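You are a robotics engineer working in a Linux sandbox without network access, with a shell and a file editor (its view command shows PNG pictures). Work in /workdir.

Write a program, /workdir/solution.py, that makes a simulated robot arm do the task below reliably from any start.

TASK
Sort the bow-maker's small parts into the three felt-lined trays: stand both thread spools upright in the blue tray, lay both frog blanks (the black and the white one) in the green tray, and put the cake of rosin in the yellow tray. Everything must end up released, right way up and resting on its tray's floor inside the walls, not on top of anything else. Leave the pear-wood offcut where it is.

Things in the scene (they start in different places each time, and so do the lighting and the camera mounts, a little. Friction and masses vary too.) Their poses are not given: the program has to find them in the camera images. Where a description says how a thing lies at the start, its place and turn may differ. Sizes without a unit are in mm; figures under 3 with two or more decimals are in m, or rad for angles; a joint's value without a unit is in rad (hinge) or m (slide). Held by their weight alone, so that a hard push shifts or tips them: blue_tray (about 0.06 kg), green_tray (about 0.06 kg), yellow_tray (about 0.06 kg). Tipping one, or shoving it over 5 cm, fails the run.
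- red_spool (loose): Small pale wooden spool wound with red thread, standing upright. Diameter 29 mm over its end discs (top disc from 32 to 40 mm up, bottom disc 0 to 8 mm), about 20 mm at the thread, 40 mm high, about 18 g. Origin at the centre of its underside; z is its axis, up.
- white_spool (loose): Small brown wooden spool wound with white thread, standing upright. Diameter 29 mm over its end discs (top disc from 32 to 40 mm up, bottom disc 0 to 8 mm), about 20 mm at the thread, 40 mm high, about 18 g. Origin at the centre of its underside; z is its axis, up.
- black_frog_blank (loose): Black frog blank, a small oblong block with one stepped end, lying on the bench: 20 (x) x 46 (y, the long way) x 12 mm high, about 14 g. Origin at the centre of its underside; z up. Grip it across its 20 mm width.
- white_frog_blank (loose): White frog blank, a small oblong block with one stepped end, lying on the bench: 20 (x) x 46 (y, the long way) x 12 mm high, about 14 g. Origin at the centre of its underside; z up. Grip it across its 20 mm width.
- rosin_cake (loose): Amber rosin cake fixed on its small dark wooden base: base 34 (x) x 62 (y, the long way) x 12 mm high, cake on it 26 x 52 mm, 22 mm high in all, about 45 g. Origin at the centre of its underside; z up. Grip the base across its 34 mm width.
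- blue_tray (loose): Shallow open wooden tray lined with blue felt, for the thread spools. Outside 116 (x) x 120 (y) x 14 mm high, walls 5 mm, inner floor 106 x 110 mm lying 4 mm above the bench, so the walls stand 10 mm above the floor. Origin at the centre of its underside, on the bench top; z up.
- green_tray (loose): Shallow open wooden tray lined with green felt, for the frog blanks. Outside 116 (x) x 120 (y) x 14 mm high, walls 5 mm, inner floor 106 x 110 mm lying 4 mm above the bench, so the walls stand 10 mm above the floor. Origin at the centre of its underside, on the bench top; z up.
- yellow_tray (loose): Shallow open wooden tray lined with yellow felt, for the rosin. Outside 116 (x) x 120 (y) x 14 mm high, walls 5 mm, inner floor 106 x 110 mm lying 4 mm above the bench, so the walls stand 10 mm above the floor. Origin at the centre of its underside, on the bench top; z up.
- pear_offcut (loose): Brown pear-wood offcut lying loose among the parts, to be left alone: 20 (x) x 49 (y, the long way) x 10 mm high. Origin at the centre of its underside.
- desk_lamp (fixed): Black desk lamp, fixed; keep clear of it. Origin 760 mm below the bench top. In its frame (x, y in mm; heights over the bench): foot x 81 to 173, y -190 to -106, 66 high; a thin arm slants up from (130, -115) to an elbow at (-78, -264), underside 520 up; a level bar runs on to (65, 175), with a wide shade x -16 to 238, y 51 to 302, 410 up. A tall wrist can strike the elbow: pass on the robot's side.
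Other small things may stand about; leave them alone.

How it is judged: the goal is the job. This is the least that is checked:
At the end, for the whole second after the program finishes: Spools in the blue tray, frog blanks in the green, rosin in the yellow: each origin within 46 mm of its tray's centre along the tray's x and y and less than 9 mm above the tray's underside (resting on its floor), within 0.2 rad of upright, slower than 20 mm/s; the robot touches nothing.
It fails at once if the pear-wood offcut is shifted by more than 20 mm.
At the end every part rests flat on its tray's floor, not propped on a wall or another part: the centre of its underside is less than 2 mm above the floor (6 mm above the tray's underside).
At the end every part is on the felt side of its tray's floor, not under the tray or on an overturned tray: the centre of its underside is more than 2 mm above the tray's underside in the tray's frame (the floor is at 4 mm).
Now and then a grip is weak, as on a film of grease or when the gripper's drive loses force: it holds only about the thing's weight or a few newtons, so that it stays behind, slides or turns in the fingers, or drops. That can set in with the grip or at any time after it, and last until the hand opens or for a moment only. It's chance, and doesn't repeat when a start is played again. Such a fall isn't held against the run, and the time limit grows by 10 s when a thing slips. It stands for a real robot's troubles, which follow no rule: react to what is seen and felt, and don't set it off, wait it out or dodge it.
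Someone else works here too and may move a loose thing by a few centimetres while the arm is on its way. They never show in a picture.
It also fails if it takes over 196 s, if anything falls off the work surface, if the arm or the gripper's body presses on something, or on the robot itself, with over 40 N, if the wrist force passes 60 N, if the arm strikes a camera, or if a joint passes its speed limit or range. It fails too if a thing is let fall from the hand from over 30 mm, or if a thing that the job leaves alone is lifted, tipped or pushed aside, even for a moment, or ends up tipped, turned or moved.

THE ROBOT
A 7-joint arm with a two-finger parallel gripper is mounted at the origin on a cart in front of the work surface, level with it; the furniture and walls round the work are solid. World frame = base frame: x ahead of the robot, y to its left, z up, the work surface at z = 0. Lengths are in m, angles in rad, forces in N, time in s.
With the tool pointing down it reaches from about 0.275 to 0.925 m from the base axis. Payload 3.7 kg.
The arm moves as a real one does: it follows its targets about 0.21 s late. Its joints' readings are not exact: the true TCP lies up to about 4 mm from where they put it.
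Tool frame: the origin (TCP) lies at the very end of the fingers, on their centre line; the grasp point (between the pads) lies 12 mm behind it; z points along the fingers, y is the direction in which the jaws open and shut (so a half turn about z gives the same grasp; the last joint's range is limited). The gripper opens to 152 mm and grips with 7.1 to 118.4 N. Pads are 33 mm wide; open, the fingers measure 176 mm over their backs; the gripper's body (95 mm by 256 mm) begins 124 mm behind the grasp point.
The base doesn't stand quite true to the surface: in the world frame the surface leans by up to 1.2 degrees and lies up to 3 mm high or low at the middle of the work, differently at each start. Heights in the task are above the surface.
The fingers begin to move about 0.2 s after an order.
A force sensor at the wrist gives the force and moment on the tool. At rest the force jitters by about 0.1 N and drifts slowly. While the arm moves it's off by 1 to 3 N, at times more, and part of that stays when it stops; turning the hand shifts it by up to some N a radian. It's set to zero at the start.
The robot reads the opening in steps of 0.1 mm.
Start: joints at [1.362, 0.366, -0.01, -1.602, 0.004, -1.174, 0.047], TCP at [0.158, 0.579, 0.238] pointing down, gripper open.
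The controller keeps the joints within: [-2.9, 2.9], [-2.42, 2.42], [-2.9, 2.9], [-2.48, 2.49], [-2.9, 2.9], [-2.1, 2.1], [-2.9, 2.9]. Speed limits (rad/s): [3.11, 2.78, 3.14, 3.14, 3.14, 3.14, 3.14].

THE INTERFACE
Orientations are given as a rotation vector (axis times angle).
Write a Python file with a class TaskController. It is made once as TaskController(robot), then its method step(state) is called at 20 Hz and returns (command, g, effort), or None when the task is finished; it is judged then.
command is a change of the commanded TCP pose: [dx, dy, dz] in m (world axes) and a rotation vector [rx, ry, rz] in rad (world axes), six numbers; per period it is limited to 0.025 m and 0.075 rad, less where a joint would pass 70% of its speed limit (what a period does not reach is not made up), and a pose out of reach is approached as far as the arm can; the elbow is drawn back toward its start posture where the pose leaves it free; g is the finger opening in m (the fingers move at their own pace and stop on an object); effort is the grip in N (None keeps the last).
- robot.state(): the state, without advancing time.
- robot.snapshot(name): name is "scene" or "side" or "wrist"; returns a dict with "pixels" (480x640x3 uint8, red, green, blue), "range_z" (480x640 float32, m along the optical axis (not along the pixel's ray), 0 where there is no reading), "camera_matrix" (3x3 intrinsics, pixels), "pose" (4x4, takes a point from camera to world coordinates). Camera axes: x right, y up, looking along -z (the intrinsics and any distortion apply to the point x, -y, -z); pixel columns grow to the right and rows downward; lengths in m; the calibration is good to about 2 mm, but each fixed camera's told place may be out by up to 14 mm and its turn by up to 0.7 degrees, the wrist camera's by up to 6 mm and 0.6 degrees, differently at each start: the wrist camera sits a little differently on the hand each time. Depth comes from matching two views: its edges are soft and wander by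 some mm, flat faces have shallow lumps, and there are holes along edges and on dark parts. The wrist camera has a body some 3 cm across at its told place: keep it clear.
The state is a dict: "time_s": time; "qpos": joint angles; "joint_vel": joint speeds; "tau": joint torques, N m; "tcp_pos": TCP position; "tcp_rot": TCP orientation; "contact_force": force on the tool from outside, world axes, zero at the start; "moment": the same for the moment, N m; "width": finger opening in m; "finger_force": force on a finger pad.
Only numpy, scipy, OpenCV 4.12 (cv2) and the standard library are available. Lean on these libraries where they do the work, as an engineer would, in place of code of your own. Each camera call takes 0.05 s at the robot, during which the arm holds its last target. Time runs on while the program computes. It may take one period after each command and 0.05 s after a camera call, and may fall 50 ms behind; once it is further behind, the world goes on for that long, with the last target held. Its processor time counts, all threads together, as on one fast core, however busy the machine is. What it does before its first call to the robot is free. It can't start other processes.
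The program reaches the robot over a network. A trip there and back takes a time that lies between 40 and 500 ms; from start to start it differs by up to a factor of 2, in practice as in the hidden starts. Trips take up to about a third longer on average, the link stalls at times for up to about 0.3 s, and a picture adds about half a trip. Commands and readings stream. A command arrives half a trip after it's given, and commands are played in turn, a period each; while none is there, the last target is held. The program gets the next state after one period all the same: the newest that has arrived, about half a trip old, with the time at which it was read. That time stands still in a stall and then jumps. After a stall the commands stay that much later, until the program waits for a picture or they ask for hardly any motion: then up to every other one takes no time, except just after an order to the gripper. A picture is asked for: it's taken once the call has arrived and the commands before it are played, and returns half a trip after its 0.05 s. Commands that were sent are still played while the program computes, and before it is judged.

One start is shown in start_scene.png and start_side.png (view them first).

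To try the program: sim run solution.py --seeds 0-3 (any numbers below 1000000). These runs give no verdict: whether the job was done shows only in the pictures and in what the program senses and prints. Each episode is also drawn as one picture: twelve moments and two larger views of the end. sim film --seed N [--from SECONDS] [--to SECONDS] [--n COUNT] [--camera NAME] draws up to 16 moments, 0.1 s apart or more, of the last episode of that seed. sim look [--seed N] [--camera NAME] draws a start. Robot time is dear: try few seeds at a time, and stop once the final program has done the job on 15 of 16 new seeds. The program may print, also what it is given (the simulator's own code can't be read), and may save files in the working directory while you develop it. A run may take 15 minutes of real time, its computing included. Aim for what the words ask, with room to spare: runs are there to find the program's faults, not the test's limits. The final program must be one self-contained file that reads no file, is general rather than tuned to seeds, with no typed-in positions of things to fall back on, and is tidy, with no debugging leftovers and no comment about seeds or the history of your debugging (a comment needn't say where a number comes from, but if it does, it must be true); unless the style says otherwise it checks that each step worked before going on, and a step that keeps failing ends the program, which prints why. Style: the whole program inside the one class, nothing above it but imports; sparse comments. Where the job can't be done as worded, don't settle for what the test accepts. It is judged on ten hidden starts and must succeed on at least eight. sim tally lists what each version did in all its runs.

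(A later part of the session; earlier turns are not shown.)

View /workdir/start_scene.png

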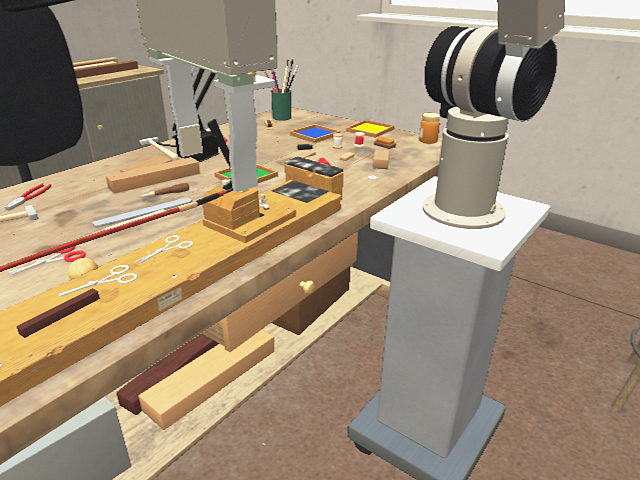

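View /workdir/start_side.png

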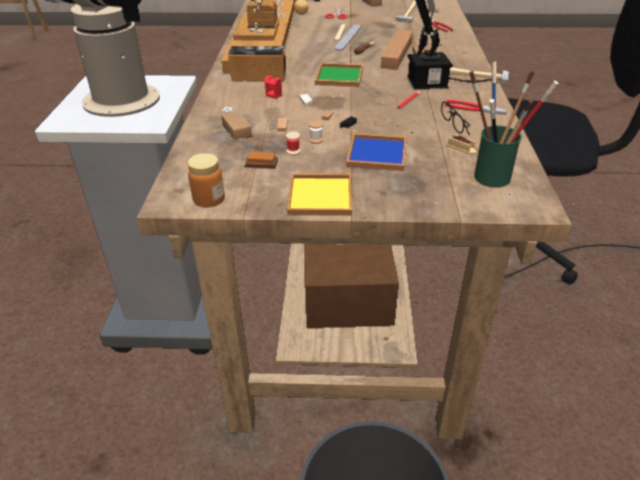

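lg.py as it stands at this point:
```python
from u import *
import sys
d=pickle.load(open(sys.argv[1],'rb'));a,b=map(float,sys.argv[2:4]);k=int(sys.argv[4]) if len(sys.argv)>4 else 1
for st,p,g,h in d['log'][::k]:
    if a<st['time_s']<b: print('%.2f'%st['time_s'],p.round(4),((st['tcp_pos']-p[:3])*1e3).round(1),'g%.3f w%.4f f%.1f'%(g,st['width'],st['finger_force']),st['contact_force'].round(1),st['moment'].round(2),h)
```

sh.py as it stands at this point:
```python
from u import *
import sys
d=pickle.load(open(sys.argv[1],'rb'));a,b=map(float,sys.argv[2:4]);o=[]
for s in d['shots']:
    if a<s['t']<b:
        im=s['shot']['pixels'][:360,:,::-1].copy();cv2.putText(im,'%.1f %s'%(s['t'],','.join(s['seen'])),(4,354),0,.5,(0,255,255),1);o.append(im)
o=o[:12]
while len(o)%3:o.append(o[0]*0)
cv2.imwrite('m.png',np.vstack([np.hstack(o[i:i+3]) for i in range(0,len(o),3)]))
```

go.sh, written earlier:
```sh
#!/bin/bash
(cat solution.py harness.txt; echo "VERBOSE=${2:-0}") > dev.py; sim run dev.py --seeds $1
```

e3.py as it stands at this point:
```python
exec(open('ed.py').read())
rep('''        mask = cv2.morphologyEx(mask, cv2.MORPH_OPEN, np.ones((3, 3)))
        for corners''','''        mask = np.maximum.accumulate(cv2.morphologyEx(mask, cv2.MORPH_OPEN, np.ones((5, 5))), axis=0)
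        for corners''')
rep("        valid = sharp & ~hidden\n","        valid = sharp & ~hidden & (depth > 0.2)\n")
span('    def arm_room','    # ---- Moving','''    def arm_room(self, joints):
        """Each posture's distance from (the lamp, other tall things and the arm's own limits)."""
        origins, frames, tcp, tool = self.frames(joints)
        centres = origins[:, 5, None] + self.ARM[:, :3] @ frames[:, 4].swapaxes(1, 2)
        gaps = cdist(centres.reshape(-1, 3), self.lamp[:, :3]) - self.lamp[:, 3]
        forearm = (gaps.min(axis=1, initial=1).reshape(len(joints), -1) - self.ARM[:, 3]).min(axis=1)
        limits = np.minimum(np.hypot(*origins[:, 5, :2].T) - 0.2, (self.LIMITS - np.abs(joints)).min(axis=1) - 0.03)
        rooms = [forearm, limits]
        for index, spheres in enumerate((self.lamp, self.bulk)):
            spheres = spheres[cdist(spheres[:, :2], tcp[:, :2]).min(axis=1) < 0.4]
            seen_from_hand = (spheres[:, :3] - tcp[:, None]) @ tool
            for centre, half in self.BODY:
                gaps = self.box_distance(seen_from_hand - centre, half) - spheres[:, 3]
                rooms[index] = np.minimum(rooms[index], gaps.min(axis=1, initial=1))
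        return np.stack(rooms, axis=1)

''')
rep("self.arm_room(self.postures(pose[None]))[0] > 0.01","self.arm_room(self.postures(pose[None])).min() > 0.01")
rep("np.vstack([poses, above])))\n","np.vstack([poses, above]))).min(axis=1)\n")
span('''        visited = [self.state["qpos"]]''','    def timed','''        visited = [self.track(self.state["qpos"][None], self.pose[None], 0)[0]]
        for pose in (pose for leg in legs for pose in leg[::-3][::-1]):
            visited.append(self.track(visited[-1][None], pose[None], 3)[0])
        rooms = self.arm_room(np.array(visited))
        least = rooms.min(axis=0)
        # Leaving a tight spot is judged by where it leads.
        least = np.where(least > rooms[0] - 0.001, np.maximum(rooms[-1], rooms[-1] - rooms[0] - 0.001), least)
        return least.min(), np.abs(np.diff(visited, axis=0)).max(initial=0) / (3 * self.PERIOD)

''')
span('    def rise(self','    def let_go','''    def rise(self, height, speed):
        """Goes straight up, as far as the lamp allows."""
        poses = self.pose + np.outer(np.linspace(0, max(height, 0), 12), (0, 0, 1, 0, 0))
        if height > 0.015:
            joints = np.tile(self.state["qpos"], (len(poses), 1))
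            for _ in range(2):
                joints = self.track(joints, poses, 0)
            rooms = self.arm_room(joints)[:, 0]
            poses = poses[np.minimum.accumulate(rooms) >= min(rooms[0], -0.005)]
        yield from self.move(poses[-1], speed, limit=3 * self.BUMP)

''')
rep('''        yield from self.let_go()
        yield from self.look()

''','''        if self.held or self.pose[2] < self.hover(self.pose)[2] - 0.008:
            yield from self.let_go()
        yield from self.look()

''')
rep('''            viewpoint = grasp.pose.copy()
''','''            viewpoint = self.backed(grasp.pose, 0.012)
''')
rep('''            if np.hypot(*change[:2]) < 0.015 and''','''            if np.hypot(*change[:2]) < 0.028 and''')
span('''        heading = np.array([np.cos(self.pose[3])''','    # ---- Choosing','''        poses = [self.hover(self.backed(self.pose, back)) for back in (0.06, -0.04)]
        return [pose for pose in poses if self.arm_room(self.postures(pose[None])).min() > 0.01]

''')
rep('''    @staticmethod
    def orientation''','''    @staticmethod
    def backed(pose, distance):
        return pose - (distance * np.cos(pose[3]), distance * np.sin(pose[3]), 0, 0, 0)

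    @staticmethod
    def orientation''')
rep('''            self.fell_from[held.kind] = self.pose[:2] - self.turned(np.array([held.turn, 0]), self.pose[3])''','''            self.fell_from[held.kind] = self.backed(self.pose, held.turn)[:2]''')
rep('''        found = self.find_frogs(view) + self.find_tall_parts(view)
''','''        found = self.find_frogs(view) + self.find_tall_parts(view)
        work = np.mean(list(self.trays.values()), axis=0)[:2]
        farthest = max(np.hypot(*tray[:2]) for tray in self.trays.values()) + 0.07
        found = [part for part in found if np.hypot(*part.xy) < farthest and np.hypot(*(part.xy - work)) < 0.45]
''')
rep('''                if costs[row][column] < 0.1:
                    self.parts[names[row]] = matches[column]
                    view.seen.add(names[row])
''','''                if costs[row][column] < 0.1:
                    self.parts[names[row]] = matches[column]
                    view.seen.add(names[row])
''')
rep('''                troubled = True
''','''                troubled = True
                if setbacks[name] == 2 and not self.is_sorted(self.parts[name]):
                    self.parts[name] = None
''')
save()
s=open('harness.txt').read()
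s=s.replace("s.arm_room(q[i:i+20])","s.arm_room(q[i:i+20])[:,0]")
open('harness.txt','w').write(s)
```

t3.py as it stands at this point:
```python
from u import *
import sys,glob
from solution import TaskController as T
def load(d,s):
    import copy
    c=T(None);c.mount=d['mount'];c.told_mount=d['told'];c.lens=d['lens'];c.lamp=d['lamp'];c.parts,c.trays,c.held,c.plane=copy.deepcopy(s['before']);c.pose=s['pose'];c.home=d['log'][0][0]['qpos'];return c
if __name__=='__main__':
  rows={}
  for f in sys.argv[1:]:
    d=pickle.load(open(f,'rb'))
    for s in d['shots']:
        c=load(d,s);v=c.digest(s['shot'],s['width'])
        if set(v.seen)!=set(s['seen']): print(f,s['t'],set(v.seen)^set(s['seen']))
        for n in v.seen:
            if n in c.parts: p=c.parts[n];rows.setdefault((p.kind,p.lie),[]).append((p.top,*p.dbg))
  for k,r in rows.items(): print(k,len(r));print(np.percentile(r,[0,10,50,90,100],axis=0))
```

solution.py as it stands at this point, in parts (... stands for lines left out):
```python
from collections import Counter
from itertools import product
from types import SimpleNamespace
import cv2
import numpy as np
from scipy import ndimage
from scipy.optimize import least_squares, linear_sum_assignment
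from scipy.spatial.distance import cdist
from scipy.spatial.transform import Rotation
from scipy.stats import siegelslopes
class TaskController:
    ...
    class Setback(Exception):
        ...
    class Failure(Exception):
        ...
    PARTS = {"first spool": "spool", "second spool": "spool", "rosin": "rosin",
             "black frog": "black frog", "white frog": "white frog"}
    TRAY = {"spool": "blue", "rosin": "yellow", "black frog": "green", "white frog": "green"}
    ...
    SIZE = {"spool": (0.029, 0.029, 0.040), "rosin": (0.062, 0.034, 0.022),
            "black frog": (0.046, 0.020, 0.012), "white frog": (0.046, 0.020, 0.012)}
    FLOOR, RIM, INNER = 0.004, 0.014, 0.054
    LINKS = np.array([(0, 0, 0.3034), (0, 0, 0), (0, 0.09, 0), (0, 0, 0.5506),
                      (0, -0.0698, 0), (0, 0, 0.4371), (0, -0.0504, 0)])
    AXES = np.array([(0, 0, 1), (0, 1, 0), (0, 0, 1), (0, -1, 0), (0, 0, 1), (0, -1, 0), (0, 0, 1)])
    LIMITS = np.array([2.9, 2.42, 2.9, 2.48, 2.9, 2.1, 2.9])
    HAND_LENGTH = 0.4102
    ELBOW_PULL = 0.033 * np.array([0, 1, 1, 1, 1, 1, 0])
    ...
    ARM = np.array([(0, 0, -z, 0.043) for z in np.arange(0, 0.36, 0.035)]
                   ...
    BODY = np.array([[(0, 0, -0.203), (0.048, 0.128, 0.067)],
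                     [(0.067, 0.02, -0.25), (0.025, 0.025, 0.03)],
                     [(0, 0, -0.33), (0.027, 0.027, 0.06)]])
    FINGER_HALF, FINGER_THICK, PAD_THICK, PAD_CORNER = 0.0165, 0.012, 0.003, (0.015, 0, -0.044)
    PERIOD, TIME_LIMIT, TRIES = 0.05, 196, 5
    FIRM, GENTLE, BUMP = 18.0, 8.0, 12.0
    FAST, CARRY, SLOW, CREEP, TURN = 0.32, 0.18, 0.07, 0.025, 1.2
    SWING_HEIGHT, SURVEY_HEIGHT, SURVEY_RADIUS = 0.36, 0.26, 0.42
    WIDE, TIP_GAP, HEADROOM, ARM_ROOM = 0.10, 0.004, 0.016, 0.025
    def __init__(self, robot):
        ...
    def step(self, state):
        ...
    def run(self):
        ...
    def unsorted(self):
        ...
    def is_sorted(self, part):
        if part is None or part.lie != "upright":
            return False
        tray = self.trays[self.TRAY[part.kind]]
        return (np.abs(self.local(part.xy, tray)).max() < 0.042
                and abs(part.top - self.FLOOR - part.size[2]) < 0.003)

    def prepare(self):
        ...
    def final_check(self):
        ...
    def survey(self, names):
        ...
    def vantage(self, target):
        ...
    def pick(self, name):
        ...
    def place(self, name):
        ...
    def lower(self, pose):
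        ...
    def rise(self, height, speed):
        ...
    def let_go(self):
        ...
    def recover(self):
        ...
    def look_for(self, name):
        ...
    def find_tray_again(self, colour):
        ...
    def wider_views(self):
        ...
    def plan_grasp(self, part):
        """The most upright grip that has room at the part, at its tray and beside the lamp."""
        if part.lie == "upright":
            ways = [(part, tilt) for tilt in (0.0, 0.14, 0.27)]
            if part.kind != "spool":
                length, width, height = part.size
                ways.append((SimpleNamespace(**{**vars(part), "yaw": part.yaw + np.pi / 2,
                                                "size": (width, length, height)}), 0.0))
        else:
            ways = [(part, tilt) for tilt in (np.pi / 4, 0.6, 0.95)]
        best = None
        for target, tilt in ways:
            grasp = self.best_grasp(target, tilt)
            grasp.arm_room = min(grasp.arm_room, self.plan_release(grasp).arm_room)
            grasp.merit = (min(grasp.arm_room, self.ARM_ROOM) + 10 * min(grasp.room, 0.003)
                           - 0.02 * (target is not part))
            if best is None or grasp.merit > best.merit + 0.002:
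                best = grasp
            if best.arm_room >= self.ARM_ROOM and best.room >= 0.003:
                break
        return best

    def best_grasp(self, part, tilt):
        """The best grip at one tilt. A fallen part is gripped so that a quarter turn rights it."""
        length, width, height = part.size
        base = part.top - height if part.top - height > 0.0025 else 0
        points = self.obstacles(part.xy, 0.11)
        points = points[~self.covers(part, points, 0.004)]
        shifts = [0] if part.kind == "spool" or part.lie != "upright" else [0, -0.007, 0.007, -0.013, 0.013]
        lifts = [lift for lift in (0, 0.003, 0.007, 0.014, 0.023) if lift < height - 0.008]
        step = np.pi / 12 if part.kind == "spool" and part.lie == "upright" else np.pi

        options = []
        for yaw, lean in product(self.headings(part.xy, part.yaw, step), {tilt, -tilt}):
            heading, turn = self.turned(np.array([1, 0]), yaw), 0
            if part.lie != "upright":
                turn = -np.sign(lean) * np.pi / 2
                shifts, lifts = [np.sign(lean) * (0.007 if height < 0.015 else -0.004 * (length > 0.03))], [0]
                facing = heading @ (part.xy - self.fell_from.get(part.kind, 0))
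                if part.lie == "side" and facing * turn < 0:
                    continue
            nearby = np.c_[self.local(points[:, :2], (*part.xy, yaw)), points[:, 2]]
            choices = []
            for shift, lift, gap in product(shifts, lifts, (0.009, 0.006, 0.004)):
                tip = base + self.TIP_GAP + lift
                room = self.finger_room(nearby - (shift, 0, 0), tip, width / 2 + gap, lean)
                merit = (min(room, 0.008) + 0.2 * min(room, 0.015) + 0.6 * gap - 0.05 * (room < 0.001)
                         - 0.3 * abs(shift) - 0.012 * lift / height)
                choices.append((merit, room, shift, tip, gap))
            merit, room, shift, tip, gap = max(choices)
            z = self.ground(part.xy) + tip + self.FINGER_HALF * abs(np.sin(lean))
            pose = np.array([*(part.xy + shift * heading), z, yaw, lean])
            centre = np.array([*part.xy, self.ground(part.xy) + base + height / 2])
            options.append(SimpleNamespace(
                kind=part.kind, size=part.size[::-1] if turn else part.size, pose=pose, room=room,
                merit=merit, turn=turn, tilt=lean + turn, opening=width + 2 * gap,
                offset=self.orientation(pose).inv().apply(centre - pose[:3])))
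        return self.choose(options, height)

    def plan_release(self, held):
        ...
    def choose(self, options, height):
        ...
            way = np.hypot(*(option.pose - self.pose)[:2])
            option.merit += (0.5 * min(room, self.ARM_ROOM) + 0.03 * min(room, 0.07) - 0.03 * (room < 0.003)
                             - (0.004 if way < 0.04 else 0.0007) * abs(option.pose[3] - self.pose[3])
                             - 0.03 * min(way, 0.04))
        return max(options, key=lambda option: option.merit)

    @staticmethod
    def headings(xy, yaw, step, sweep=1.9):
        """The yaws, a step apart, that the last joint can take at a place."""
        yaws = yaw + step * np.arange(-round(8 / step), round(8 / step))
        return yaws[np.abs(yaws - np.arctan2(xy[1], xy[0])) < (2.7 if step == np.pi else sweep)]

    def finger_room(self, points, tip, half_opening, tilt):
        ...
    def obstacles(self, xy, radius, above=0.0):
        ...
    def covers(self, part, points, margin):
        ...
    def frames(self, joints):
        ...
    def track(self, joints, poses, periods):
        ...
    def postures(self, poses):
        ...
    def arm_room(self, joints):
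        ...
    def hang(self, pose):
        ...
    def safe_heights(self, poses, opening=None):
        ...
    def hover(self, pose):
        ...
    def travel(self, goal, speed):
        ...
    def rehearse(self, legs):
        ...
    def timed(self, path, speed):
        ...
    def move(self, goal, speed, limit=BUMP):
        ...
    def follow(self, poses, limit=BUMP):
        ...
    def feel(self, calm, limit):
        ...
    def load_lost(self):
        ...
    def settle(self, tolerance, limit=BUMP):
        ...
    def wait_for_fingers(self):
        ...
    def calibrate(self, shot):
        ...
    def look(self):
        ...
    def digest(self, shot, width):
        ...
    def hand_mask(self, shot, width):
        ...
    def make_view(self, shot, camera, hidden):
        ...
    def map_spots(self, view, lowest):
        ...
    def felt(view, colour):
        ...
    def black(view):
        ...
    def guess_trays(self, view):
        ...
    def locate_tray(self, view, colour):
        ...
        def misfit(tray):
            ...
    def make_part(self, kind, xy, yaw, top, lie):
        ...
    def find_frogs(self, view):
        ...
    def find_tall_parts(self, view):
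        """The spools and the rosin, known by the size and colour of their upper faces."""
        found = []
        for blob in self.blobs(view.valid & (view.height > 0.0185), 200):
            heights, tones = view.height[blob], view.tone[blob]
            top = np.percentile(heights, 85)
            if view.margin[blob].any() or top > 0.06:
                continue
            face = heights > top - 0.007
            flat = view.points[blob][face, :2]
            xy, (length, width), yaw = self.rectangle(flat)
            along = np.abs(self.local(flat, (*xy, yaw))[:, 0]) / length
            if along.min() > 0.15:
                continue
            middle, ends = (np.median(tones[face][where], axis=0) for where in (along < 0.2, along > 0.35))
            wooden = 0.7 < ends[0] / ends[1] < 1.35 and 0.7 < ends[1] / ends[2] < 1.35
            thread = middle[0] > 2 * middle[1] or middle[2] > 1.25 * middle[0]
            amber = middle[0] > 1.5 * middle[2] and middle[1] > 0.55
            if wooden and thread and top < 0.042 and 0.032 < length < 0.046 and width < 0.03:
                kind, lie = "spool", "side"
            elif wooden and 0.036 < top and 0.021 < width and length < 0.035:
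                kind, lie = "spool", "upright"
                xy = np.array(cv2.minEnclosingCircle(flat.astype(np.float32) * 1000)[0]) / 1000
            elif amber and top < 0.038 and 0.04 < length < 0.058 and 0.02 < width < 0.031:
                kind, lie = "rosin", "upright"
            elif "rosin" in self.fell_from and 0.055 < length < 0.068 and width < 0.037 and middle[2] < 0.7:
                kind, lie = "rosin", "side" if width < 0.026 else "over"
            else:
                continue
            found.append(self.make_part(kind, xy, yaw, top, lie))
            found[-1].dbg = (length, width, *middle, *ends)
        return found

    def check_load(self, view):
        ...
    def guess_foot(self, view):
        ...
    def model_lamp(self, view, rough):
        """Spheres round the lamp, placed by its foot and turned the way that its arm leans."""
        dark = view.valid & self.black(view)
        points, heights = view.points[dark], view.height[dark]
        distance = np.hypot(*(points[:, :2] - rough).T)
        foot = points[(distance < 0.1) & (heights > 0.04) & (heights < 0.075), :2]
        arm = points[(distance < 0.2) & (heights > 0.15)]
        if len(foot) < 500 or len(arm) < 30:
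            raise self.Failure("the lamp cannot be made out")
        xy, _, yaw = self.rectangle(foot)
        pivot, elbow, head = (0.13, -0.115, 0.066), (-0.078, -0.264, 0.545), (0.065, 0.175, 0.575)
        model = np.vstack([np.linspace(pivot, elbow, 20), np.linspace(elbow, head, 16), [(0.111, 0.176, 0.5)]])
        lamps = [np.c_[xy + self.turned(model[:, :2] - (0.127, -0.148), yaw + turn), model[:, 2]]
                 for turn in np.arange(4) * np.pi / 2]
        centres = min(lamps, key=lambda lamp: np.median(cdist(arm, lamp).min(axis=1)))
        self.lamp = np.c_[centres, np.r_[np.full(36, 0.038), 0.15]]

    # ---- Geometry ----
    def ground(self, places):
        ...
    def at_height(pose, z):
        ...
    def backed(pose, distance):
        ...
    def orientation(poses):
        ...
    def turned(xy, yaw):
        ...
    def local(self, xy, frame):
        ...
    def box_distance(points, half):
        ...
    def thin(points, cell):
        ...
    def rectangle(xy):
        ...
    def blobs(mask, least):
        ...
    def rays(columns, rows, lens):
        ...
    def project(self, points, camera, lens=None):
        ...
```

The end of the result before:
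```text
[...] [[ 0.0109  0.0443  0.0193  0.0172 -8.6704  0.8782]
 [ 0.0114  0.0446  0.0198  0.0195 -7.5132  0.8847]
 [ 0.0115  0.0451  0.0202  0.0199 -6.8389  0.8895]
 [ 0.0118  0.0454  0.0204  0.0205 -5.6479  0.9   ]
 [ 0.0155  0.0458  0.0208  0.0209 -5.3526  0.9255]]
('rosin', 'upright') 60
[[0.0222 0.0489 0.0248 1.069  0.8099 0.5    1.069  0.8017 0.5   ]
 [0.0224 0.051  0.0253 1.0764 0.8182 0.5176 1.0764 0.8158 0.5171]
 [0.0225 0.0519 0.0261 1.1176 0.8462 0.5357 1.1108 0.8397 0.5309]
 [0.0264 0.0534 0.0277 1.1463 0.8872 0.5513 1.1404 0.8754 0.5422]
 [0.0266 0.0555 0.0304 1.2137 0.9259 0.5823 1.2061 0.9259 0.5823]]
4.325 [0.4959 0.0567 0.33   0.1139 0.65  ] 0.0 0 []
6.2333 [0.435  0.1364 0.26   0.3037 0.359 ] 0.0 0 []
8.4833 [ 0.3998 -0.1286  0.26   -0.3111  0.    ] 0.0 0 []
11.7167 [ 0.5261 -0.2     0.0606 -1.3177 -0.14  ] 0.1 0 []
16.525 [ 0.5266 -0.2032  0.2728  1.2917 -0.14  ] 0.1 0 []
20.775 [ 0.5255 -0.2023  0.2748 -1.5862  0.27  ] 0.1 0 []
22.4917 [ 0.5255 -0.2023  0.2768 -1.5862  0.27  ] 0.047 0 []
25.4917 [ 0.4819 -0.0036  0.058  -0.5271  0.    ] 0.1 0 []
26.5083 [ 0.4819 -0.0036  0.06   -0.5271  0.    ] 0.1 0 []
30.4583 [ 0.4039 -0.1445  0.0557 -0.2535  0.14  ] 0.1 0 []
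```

```bash
cd /workdir; sed -i 's/0.036 < top and 0.021 < width/0.036 < top and 0.018 < width/' solution.py; ./go.sh 4,6,10,11 1 | grep -v picture
```

```text
seed 4: stopped at 133.53 s: the program stopped with an error, or used up its computing time (133.53 s, 4.6 s of it while the program computed)
  peaks (forces smoothed over 0.04 s; joint_speed as a share of its limit): {'wrist_N': 15.44, 'joint_speed': 0.38}
  printed:
    18.1 got first spool [ 0.525 -0.202  0.007 -1.362 -0.14 ] room 0.017 arm 0.028 w 0.0253 f 18.0
    25.4 release [ 0.542  0.197  0.01   1.454 -0.14 ] [ 0.1 -0.  -0.2] load [6.65e+02 8.00e-04 9.00e-04 2.00e-04] w 0.0259
    37.5 got second spool [ 0.482 -0.006  0.009  0.779  0.27 ] room 0.013 arm 0.048 w 0.0255 f 18.0
    43.9 release [ 0.578  0.155  0.014 -0.117  0.27 ] [ 0.2  0.3 -0.3] load [ 8.82e+02 -3.05e-02 -1.00e-03  2.00e-04] w 0.0258
    55.1 got rosin [ 0.404 -0.144  0.006 -0.249  0.   ] room 0.019 arm 0.082 w 0.0339 f 11.5
    70.4 release [ 0.46  -0.399  0.012  0.008  0.   ] [ 0.2  0.3 -0.3] load [ 1.792e+03 -1.830e-02 -1.000e-04  2.000e-04] w 0.0339
    83.8 got black frog [ 0.497 -0.141  0.007 -1.519 -0.14 ] room 0.037 arm 0.035 w 0.0198 f 18.0
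    89.4 release [ 0.634 -0.279  0.01  -0.081 -0.14 ] [0.1 0.3 0.2] load [ 7.22e+02 -7.00e-04  0.00e+00  2.00e-04] w 0.0198
    101.9 got white frog [ 0.491 -0.268  0.005  1.168  0.   ] room 0.053 arm 0.074 w 0.0198 f 18.0
    107.2 release [ 0.677 -0.314  0.009 -0.083  0.   ] [ 0.   0.5 -0.5] load [ 7.74e+02 -2.62e-02 -8.00e-04  2.00e-04] w 0.0200
    127.1 got rosin [ 0.46  -0.398  0.01   0.013  0.   ] room 0.015 arm 0.093 w 0.0339 f 18.0
    129.4 s, rosin: there is no room at the yellow tray
    129.7 got rosin [ 0.46  -0.398  0.01   0.013  0.   ] room 0.015 arm 0.093 w 0.0339 f 18.0
    130.6 s, rosin: there is no room at the yellow tray
    130.9 got rosin [ 0.46  -0.398  0.01   0.013  0.   ] room 0.015 arm 0.093 w 0.0339 f 18.0
    131.6 s, rosin: there is no room at the yellow tray
    131.8 got rosin [ 0.46  -0.398  0.01   0.013  0.   ] room 0.015 arm 0.093 w 0.0339 f 18.0
    132.5 s, rosin: there is no room at the yellow tray
    132.8 got rosin [ 0.46  -0.398  0.01   0.013  0.   ] room 0.015 arm 0.093 w 0.0339 f 18.0
    Traceback (most recent call last):
      File "/workdir/dev.py", line 1042, in step
        pickle.dump(dict(log=s.log,shots=s.shots,notes=s.notes,mount=s.mount,told=s.told_mount,lens=s.lens,lamp=s.lamp),open(fn,'wb'))
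        ~~~~~~~~~~~^^^^^^^^^^^^^^^^^^^^^^^^^^^^^^^^^^^^^^^^^^^^^^^^^^^^^^^^^^^^^^^^^^^^^^^^^^^^^^^^^^^^^^^^^^^^^^^^^^^^^^^^^^^^^^^^^^^
    OSError: [Errno 27] File too large
    133.5 s, rosin: there is no room at the yellow tray
    Stopped: rosin failed 5 times; the last time there is no room at the yellow tray.
    d/r_218186573.pkl lamp room 0.016 at 11.0 elbow [[ 0.578 -0.02 ]] maxF 16.2
       first spool upright [-35.   7.] 44.3;   second spool upright [ 12. -27.] 44.3;   black frog upright [ 20. -16.] 15.1;   white frog upright [-24.  13.] 15.5;
seed 6: ran (100.52 s, 3.17 s of it while the program computed)
  peaks (forces smoothed over 0.04 s; joint_speed as a share of its limit): {'wrist_N': 15.58, 'joint_speed': 0.4}
  printed:
    16.5 got first spool [ 0.521 -0.224  0.005 -0.344  0.   ] room 0.016 arm 0.034 w 0.0260 f 18.0
    21.2 release [ 0.452 -0.423  0.011 -0.028  0.   ] [ 0.1 -0.4 -0.2] load [ 9.42e+02 -3.63e-02 -8.00e-04  2.00e-04] w 0.0266
    33.7 got second spool [ 0.493 -0.304  0.005 -1.115  0.   ] room 0.013 arm 0.075 w 0.0249 f 18.0
    38.4 release [ 0.498 -0.409  0.01  -0.027  0.   ] [ 0.2 -0.4 -0. ] load [ 9.46e+02 -1.12e-02 -1.00e-03  2.00e-04] w 0.0255
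    53.2 got rosin [ 0.439 -0.223  0.006 -0.297  0.   ] room 0.044 arm 0.029 w 0.0339 f 18.0
    57.2 release [ 0.624 -0.216  0.008  0.116  0.   ] [ 0.1 -0.1 -0.7] load [ 2.056e+03 -1.740e-02 -1.000e-04  2.000e-04] w 0.0339
    68.8 got black frog [ 0.438 -0.04   0.007  1.59   0.   ] room 0.037 arm 0.055 w 0.0198 f 18.0
    74.0 release [ 0.461  0.123  0.014 -0.039  0.   ] [ 0.2 -0.2 -0.3] load [ 6.73e+02 -6.00e-04 -1.40e-03  2.00e-04] w 0.0198
    84.4 got white frog [ 0.436 -0.118  0.006  1.458  0.   ] room 0.019 arm 0.031 w 0.0198 f 18.0
    89.7 release [ 0.5    0.086  0.013 -0.045  0.   ] [-0.1  0.  -0.1] load [ 7.88e+02  3.00e-04 -1.30e-03  2.00e-04] w 0.0198
    Done: every part was seen resting in its tray.
    d/r_218186525.pkl lamp room 0.008 at 61.6 elbow [[ 0.58  -0.026]] maxF 16.0
       first spool upright [-18.   1.] 44.0;   second spool upright [27. 14.] 44.1;   rosin upright [-0.  1.] 26.6;   black frog upright [ 22. -16.] 15.1;   white frog upright [-19.  20.] 15.4;
seed 10: ran (118.37 s, 3.73 s of it while the program computed)
  peaks (forces smoothed over 0.04 s; joint_speed as a share of its limit): {'wrist_N': 15.67, 'joint_speed': 0.4}
  printed:
    17.3 got first spool [ 0.474 -0.056  0.005 -0.326  0.   ] room 0.039 arm 0.062 w 0.0256 f 18.0
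    22.9 release [ 0.455 -0.383  0.009 -0.099  0.   ] [-0.1 -0.1 -0.4] load [ 8.76e+02 -1.64e-02 -1.00e-03  2.00e-04] w 0.0262
    34.7 got second spool [ 0.548 -0.268  0.002  0.779  0.   ] room 0.020 arm 0.041 w 0.0253 f 18.0
    39.8 release [ 0.501 -0.378  0.008 -0.09   0.   ] [ 0.   0.1 -0.5] load [ 8.71e+02  1.00e-03 -9.00e-04  2.00e-04] w 0.0259
    52.0 got rosin [ 0.426 -0.15   0.005 -0.398  0.   ] room 0.021 arm 0.060 w 0.0339 f 18.0
    56.4 release [ 0.488  0.087  0.012 -0.042  0.   ] [ 0.3 -0.2 -0.5] load [ 1.895e+03 -1.370e-02 -9.000e-04  2.000e-04] w 0.0339
    67.5 s, black frog: it slipped from the fingers
    67.5 release [ 0.501 -0.202  0.016 -1.435 -0.14 ] [ 0.8 -0.3  0.6] load [ 1.895e+03 -1.370e-02 -9.000e-04  2.000e-04] w 0.0055
    82.9 got white frog [ 0.43  -0.234  0.006  1.165  0.14 ] room 0.033 arm 0.024 w 0.0195 f 18.0
    87.9 release [ 0.638 -0.243  0.01   0.113  0.14 ] [ 0.3 -0.  -0.2] load [ 7.67e+02  2.00e-04 -1.30e-03  1.00e-04] w 0.0198
    101.3 got black frog [ 0.504 -0.203  0.008 -1.319  0.27 ] room 0.060 arm 0.012 w 0.0195 f 18.0
    108.5 release [ 0.681 -0.213  0.011  0.111  0.27 ] [ 0.1 -0.4  0.1] load [ 5.22e+02 -3.08e-02 -1.00e-04  3.00e-04] w 0.0198
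    Done: every part was seen resting in its tray.
    d/r_218186995.pkl lamp room 0.010 at 111.7 elbow [[ 0.625 -0.072]] maxF 16.6
       first spool upright [ -5. -22.] 43.8;   second spool upright [-17.  25.] 44.0;   rosin upright [ 0. -1.] 26.2;   black frog upright [24.  5.] 14.4;   white frog upright [-22. -19.] 15.0;
seed 11: ran (98.16 s, 3.34 s of it while the program computed)
  peaks (forces smoothed over 0.04 s; joint_speed as a share of its limit): {'wrist_N': 8.47, 'joint_speed': 0.32}
  printed:
    16.5 got first spool [ 0.443  0.008 -0.001 -0.477  0.   ] room 0.013 arm 0.026 w 0.0252 f 18.0
    20.4 release [ 0.505  0.122  0.004 -0.128  0.   ] [-0.2 -0.1 -0. ] load [ 8.6e+02  3.5e-02 -6.0e-04  2.0e-04] w 0.0258
    26.7 s, second spool: there is no room to grip it
    34.3 got rosin [ 0.482 -0.189  0.002  0.448  0.14 ] room 0.028 arm 0.025 w 0.0337 f 18.0
    38.6 release [ 0.685 -0.196  0.009  0.004  0.14 ] [-0.2  0.1 -0.5] load [ 1.898e+03  2.000e-04 -7.000e-04  2.000e-04] w 0.0339
    49.4 got black frog [ 0.54  -0.243  0.     0.988  0.   ] room 0.048 arm 0.065 w 0.0198 f 18.0
    53.7 release [ 0.56  -0.377  0.008 -0.105  0.   ] [-0.4  0.1 -0.1] load [ 5.73e+02 -4.40e-03 -1.00e-03  2.00e-04] w 0.0200
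    64.3 got white frog [ 0.568 -0.127  0.004 -0.175  0.27 ] room 0.038 arm 0.037 w 0.0194 f 18.0
    70.2 release [ 0.548 -0.415  0.013 -1.678  0.27 ] [0.  0.4 0.2] load [ 7.56e+02  2.00e-03 -1.40e-03  2.00e-04] w 0.0197
    80.5 got second spool [ 0.412 -0.268  0.004 -1.694  0.27 ] room 0.055 arm 0.025 w 0.0252 f 18.0
    87.2 release [ 0.551  0.101  0.009 -0.136  0.27 ] [-0.5  0.   0.2] load [ 9.13e+02  1.21e-02 -7.00e-04  2.00e-04] w 0.0258
    Done: every part was seen resting in its tray.
    d/r_218187187.pkl lamp room 0.020 at 36.2 elbow [[ 0.572 -0.017]] maxF 9.2
       first spool upright [-27.  -2.] 44.0;   second spool upright [ 24. -17.] 43.8;   rosin upright [-6. -3.] 26.2;   black frog upright [-20. -14.] 15.2;   white frog upright [-9. 24.] 15.2;
4 run
```

```bash
cd /workdir; ls -la d/r_2181*; python3 lg.py d/r_218186995.pkl 65.8 67.6 2 | cut -c1-120; cat > t6.py <<'E'
from t3 import *
import glob
o=[]
for f in sorted(glob.glob('d/r_*.pkl')):
    try: d=pickle.load(open(f,'rb'))
    except Exception: continue
    s=d['shots'][0];c=load(d,s);v=c.digest(s['shot'],s['width'])
    dark=v.valid&c.black(v);dist=np.hypot(v.points[...,0]-.755,v.points[...,1]-.09)
    im=s['shot']['pixels'][...,::-1].copy();im[dark&(dist<.1)&(v.height>.04)&(v.height<.075)]=(0,255,0);im[dark&(dist<.2)&(v.height>.15)]=(0,0,255);o.append(im[:260,160:520])
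    print(f,d['lamp'][19])
while len(o)%5:o.append(o[0]*0)
cv2.imwrite('m2.png',np.vstack([np.hstack(o[i:i+5]) for i in range(0,len(o),5)]))
E
python3 t6.py; python3 sh.py d/r_218187187.pkl 20 30; sim film --seed 4 --from 55 --to 125 --n 12 --camera wrist
```

View /workdir/m2.png

View /workdir/m.png

View /workdir/pics/part_3_4.png

```text
-rw-r--r-- 1 agent agent 50597536 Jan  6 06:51 d/r_218186525.pkl
-rw-r--r-- 1 agent agent  1505849 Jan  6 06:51 d/r_218186525.trace
-rw-r--r-- 1 agent agent 67108864 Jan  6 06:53 d/r_218186573.pkl
-rw-r--r-- 1 agent agent  1975544 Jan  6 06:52 d/r_218186573.trace
-rw-r--r-- 1 agent agent 59387649 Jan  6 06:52 d/r_218186995.pkl
-rw-r--r-- 1 agent agent  1758299 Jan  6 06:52 d/r_218186995.trace
-rw-r--r-- 1 agent agent 50569525 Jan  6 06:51 d/r_218187187.pkl
-rw-r--r-- 1 agent agent  1462865 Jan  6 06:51 d/r_218187187.trace
65.91 [ 0.501  -0.2018  0.0052 -1.4354 -0.14  ] [0.3 0.4 3. ] g0.038 w0.0380 f0.0 [0.4 0.1 0.1] [-0.31 -0.03 -0.  ] Fals
66.01 [ 0.501  -0.2018  0.0052 -1.4354 -0.14  ] [0.2 0.5 1.5] g0.038 w0.0380 f0.0 [ 0.2 -0.4 -0.1] [-0.31 -0.03  0.01] F
66.11 [ 0.501  -0.2018  0.0056 -1.4354 -0.14  ] [0.1 0.5 0.6] g0.000 w0.0380 f0.0 [ 0.3 -0.3  0.3] [-0.31 -0.04  0.01] F
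66.20 [ 0.501  -0.2018  0.0062 -1.4354 -0.14  ] [ 0.1  0.5 -0.3] g0.000 w0.0380 f0.0 [ 0.4 -0.1  0.3] [-0.31 -0.03 -0.  
66.30 [ 0.501  -0.2018  0.0062 -1.4354 -0.14  ] [-0.   0.5 -0.7] g0.000 w0.0380 f0.0 [ 0.4 -0.1  0.4] [-0.31 -0.04  0.  
66.40 [ 0.501  -0.2018  0.0062 -1.4354 -0.14  ] [-0.2  0.6 -1. ] g0.000 w0.0380 f0.0 [ 0.4 -0.2  0.1] [-0.31 -0.03 -0.  
66.50 [ 0.501  -0.2018  0.0062 -1.4354 -0.14  ] [-0.4  0.7 -1.2] g0.000 w0.0289 f0.0 [ 0.5 -0.3  0.1] [-0.32 -0.02 -0.  
66.60 [ 0.501  -0.2018  0.0062 -1.4354 -0.14  ] [-0.5  0.7 -1.4] g0.000 w0.0198 f8.0 [-0.1  0.3  7. ] [0.09 0.15 0.02] F
66.71 [ 0.501  -0.2018  0.0063 -1.4354 -0.14  ] [-0.5  0.7 -1.5] g0.000 w0.0198 f8.0 [-1.6  1.7 12.6] [0.57 0.41 0.04] T
66.81 [ 0.501  -0.2018  0.0071 -1.4354 -0.14  ] [-0.9  0.9 -2.7] g0.000 w0.0200 f1.0 [ 0.2  0.1 -0.1] [-0.3  -0.01 -0.  
66.90 [ 0.501  -0.2018  0.009  -1.4354 -0.14  ] [-1.3  1.1 -4.9] g0.000 w0.0200 f0.8 [ 0.5 -0.1  0.2] [-0.31 -0.05 -0.  
67.00 [ 0.501  -0.2018  0.0112 -1.4354 -0.14  ] [-1.5  1.2 -7.2] g0.000 w0.0200 f0.8 [ 0.3  0.1 -0.1] [-0.31 -0.02  0.01
67.11 [ 0.501  -0.2018  0.0135 -1.4354 -0.14  ] [-0.9  0.9 -8.1] g0.000 w0.0200 f0.8 [ 0.4 -0.1 -0.2] [-0.32 -0.04 -0.  
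67.20 [ 0.501  -0.2018  0.0154 -1.4354 -0.14  ] [ 0.   0.4 -8.4] g0.000 w0.0200 f0.8 [ 0.6 -0.2 -0.1] [-0.31 -0.04 -0.  
67.30 [ 0.501  -0.2018  0.0162 -1.4354 -0.14  ] [ 1.1 -0.2 -7.2] g0.000 w0.0195 f0.7 [ 0.3 -0.1 -0.3] [-0.3  -0.03  0.  
67.41 [ 0.501  -0.2018  0.0164 -1.4354 -0.14  ] [ 1.5 -0.6 -5.1] g0.000 w0.0120 f0.4 [ 0.5 -0.6  1. ] [-0.35 -0.02  0.  
67.50 [ 0.501  -0.2018  0.0171 -1.4354 -0.14  ] [ 0.5  0.1 -3.8] g0.029 w0.0019 f0.0 [ 0.4 -0.2  0.2] [-0.3  -0.03  0.01
d/r_217408231.pkl [ 0.5722 -0.0126  0.545   0.038 ]
d/r_217458566.pkl [ 0.5777 -0.0203  0.545   0.038 ]
d/r_217972232.pkl [ 0.5773 -0.0184  0.545   0.038 ]
d/r_217974723.pkl [ 0.5754 -0.0179  0.545   0.038 ]
d/r_217979632.pkl [ 0.5797 -0.0262  0.545   0.038 ]
d/r_218006580.pkl [ 0.5807 -0.0205  0.545   0.038 ]
d/r_218186525.pkl [ 0.5797 -0.0262  0.545   0.038 ]
d/r_218186995.pkl [ 0.625  -0.0724  0.545   0.038 ]
d/r_218187187.pkl [ 0.5721 -0.0171  0.545   0.038 ]
picture: /workdir/pics/part_3_4.png
```

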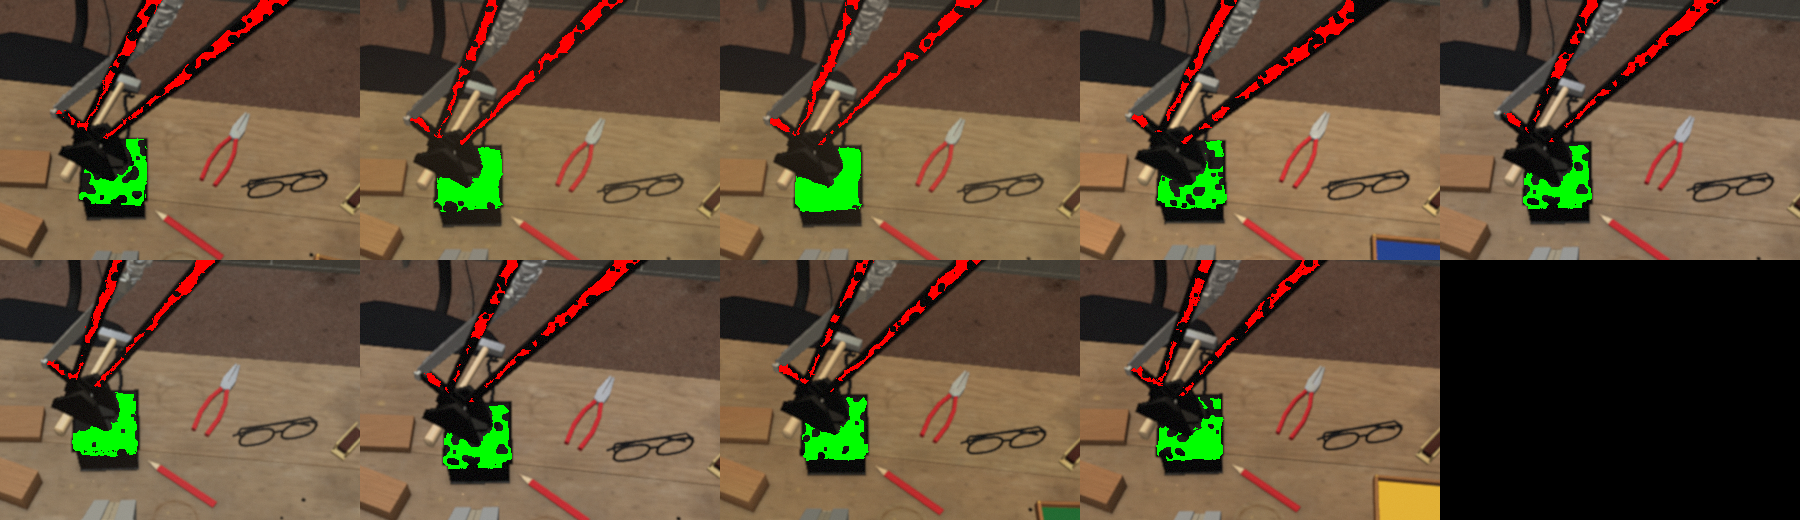

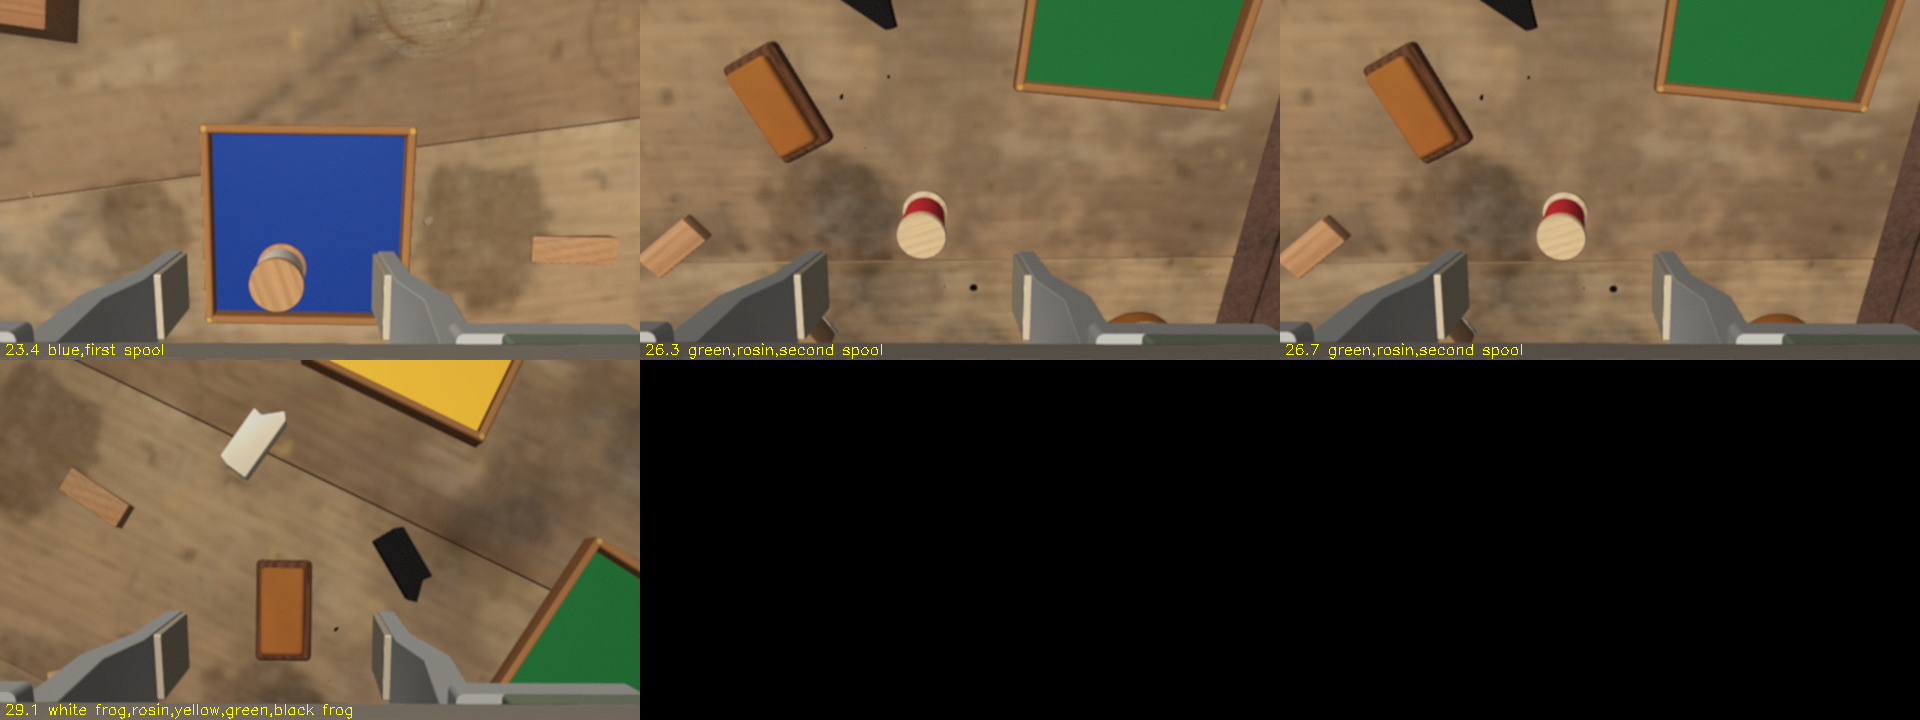

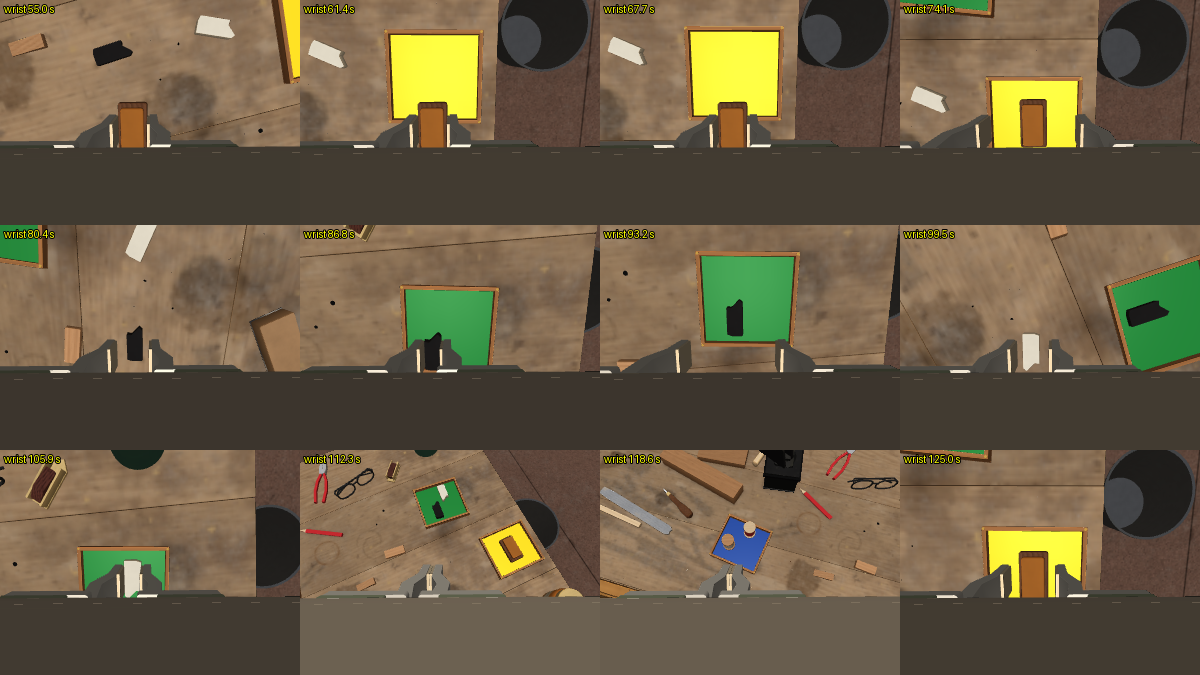

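```bash
cd /workdir; rm d/r_218186573.pkl d/*.trace; cat > e4.py <<'E'
exec(open('ed.py').read())
span('''        xy, _, yaw = self.rectangle(foot)''','''        self.lamp = np.c_[centres''','''        pivot, elbow, head = (0.13, -0.115, 0.066), (-0.078, -0.264, 0.545), (0.065, 0.175, 0.575)
        model = np.vstack([np.linspace(pivot, elbow, 20), np.linspace(elbow, head, 16), [(0.111, 0.176, 0.5)]])
        lamps = []
        for yaw in np.radians(np.arange(0, 360, 2)):
            middle = np.percentile(self.turned(foot[::5], -yaw), (1, 99), axis=0).mean(axis=0)
            lamps.append(np.c_[self.turned(middle + model[:, :2] - (0.127, -0.148), yaw), model[:, 2]])
        centres = min(lamps, key=lambda lamp: np.mean(cdist(arm[::5], lamp).min(axis=1) ** 2))
''')
rep("for tilt in (0.0, 0.14, 0.27)]","for tilt in (0.0, 0.14, -0.14, 0.27, -0.27)]")
rep("ways = [(part, tilt) for tilt in (np.pi / 4, 0.6, 0.95)]","ways = [(part, sign * tilt) for tilt in (np.pi / 4, 0.6, 0.95) for sign in (1, -1)]")
span("        shifts = [0] if part.kind","            nearby = np.c_[self.local(points[:, :2], (*part.xy, yaw))",'''        turn, shifts = 0, [0, -0.007, 0.007, -0.013, 0.013]
        lifts = [lift for lift in (0, 0.003, 0.007, 0.014, 0.023) if lift < height - 0.008]
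        yaws = self.headings(part.xy, part.yaw, np.pi, 2.8)
        if part.lie != "upright":
            turn, lifts = -np.sign(tilt) * np.pi / 2, [0]
            shifts = [np.sign(tilt) * (0.007 if height < 0.015 else -0.004 if part.kind == "spool" else 0)]
            if part.lie == "side":
                facing = self.local(part.xy, (*self.fell_from.get(part.kind, (0, 0)), part.yaw))[0]
                yaws = self.headings(part.xy, part.yaw + np.pi * (facing * turn < 0), 2 * np.pi, 3.15)
        elif part.kind == "spool":
            shifts, yaws = [0], self.headings(part.xy, 0, np.pi / 12, 1.9)

        options = []
        for yaw in yaws:
''')
s=s.replace("width / 2 + gap, lean)","width / 2 + gap, tilt)").replace("abs(np.sin(lean))","abs(np.sin(tilt))")
rep("pose = np.array([*(part.xy + shift * heading), z, yaw, lean])","pose = self.backed(np.array([*part.xy, z, yaw, tilt]), -shift)")
rep("tilt=lean + turn","tilt=tilt + turn")
rep("step, sweep=1.9):","step, sweep):")
rep("< (2.7 if step == np.pi else sweep)]","< sweep]")
rep("np.arange(-round(8 / step), round(8 / step))","np.arange(-round(13 / step), round(13 / step) + 1)")
rep("that the last joint can take at a place.","within a sweep of pointing away from the base.")
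rep("and abs(part.top - self.FLOOR - part.size[2]) < 0.003)","and -0.0035 < part.top - self.FLOOR - part.size[2] < 0.0025)")
save()
s=open('harness.txt').read()
s=s.replace("""            pickle.dump(dict(log=s.log,shots=s.shots""","""            for i,x in enumerate(s.shots): pickle.dump(x,open('%s_%02d.shot'%(s.fn,i),'wb'))
            pickle.dump(dict(log=s.log,shots=[]""")
s=s.replace("before=before,","before=before,spots=sp,").replace("        import copy\n","        import copy\n        sp=s.spots.astype('f')\n")
open('harness.txt','w').write(s)
open('u.py','a').write('''
def run(f):
    import glob
    d=pickle.load(open(f,'rb'))
    if not d['shots']: d['shots']=[pickle.load(open(g,'rb')) for g in sorted(glob.glob(f[:-4]+'_*.shot'))]
    return d
''')
import re
for f in ('sh.py','t3.py','t5.py','t6.py'):
    s=open(f).read();s=re.sub(r"pickle.load\(open\((\S+?),'rb'\)\)",r"run(\1)",s);open(f,'w').write(s)
E
python3 e4.py; cat > t7.py <<'E'
from t3 import *
for f in sorted(glob.glob('d/r_*.pkl')):
    d=run(f);s=d['shots'][0];c=load(d,s);v=c.digest(s['shot'],s['width']);c.model_lamp(v,np.array([.755,.09]));print(c.lamp[19,:2],c.lamp[0,:2],c.lamp[35,:2])
E
python3 t7.py; df -h . | tail -1; ./go.sh 4 1 | grep -v picture
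```

```text
[ 0.5797 -0.0287] [0.7587 0.1542] [0.6443 0.4285]
[ 0.5782 -0.0259] [0.7572 0.1569] [0.6428 0.4312]
[ 0.5769 -0.0241] [0.7558 0.1587] [0.6415 0.433 ]
[ 0.5739 -0.0179] [0.7591 0.1586] [0.6544 0.4368]
[ 0.5803 -0.0296] [0.7528 0.1594] [0.6289 0.4296]
[ 0.5771 -0.0233] [0.756  0.1596] [0.6417 0.4339]
[ 0.5803 -0.0296] [0.7528 0.1594] [0.6289 0.4296]
[ 0.5815 -0.0315] [0.754  0.1575] [0.6301 0.4276]
[ 0.5727 -0.0218] [0.7579 0.1547] [0.6532 0.4328]
/dev/vda        252G  3.1G   79G   4% /
seed 4: ran (124.07 s, 4.83 s of it while the program computed)
  peaks (forces smoothed over 0.04 s; joint_speed as a share of its limit): {'wrist_N': 14.82, 'joint_speed': 0.42}
  printed:
    17.4 got first spool [ 0.525 -0.203  0.007  0.524  0.14 ] room 0.014 arm 0.055 w 0.0250 f 18.0
    23.6 release [ 0.526  0.187  0.012 -0.113  0.14 ] [ 0.1  0.5 -0.5] load [ 8.88e+02 -2.16e-02 -6.00e-04  2.00e-04] w 0.0256
    34.6 got second spool [ 0.482 -0.005  0.007 -0.262  0.14 ] room 0.032 arm 0.029 w 0.0253 f 18.0
    39.0 release [ 0.569  0.172  0.011 -0.111  0.14 ] [ 0.   0.5 -0.2] load [ 8.88e+02 -2.36e-02 -8.00e-04  2.00e-04] w 0.0259
    51.4 got rosin [ 0.404 -0.144  0.006 -0.25   0.   ] room 0.031 arm 0.079 w 0.0339 f 18.0
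    66.3 release [ 0.46  -0.399  0.012  0.01   0.   ] [ 0.3  0.3 -0.4] load [ 1.775e+03 -1.920e-02 -1.000e-04  2.000e-04] w 0.0339
    80.8 got black frog [ 0.497 -0.141  0.007 -1.518  0.14 ] room 0.037 arm 0.030 w 0.0198 f 18.0
    86.1 release [ 0.631 -0.31   0.011 -0.088  0.14 ] [ 0.3  0.6 -0.3] load [ 7.67e+02 -1.15e-02 -2.00e-04  2.00e-04] w 0.0198
    93.2 s, black frog: it is not where it was
    104.0 got white frog [ 0.492 -0.267  0.005 -1.974  0.   ] room 0.043 arm 0.056 w 0.0198 f 18.0
    109.0 release [ 0.675 -0.278  0.009 -0.086  0.   ] [-0.   0.6  0.1] load [ 7.63e+02 -5.60e-03 -1.40e-03  2.00e-04] w 0.0200
    Done: every part was seen resting in its tray.
    d/r_218459736.pkl lamp room 0.019 at 75.6 elbow [[ 0.576 -0.024]] maxF 15.0
       first spool upright [-20.  -8.] 44.1;   second spool upright [ 26. -16.] 44.4;   rosin upright [-5.  0.] 26.8;   black frog upright [20. 15.] 15.5;   white frog upright [-20. -21.] 15.0;
1 run
```

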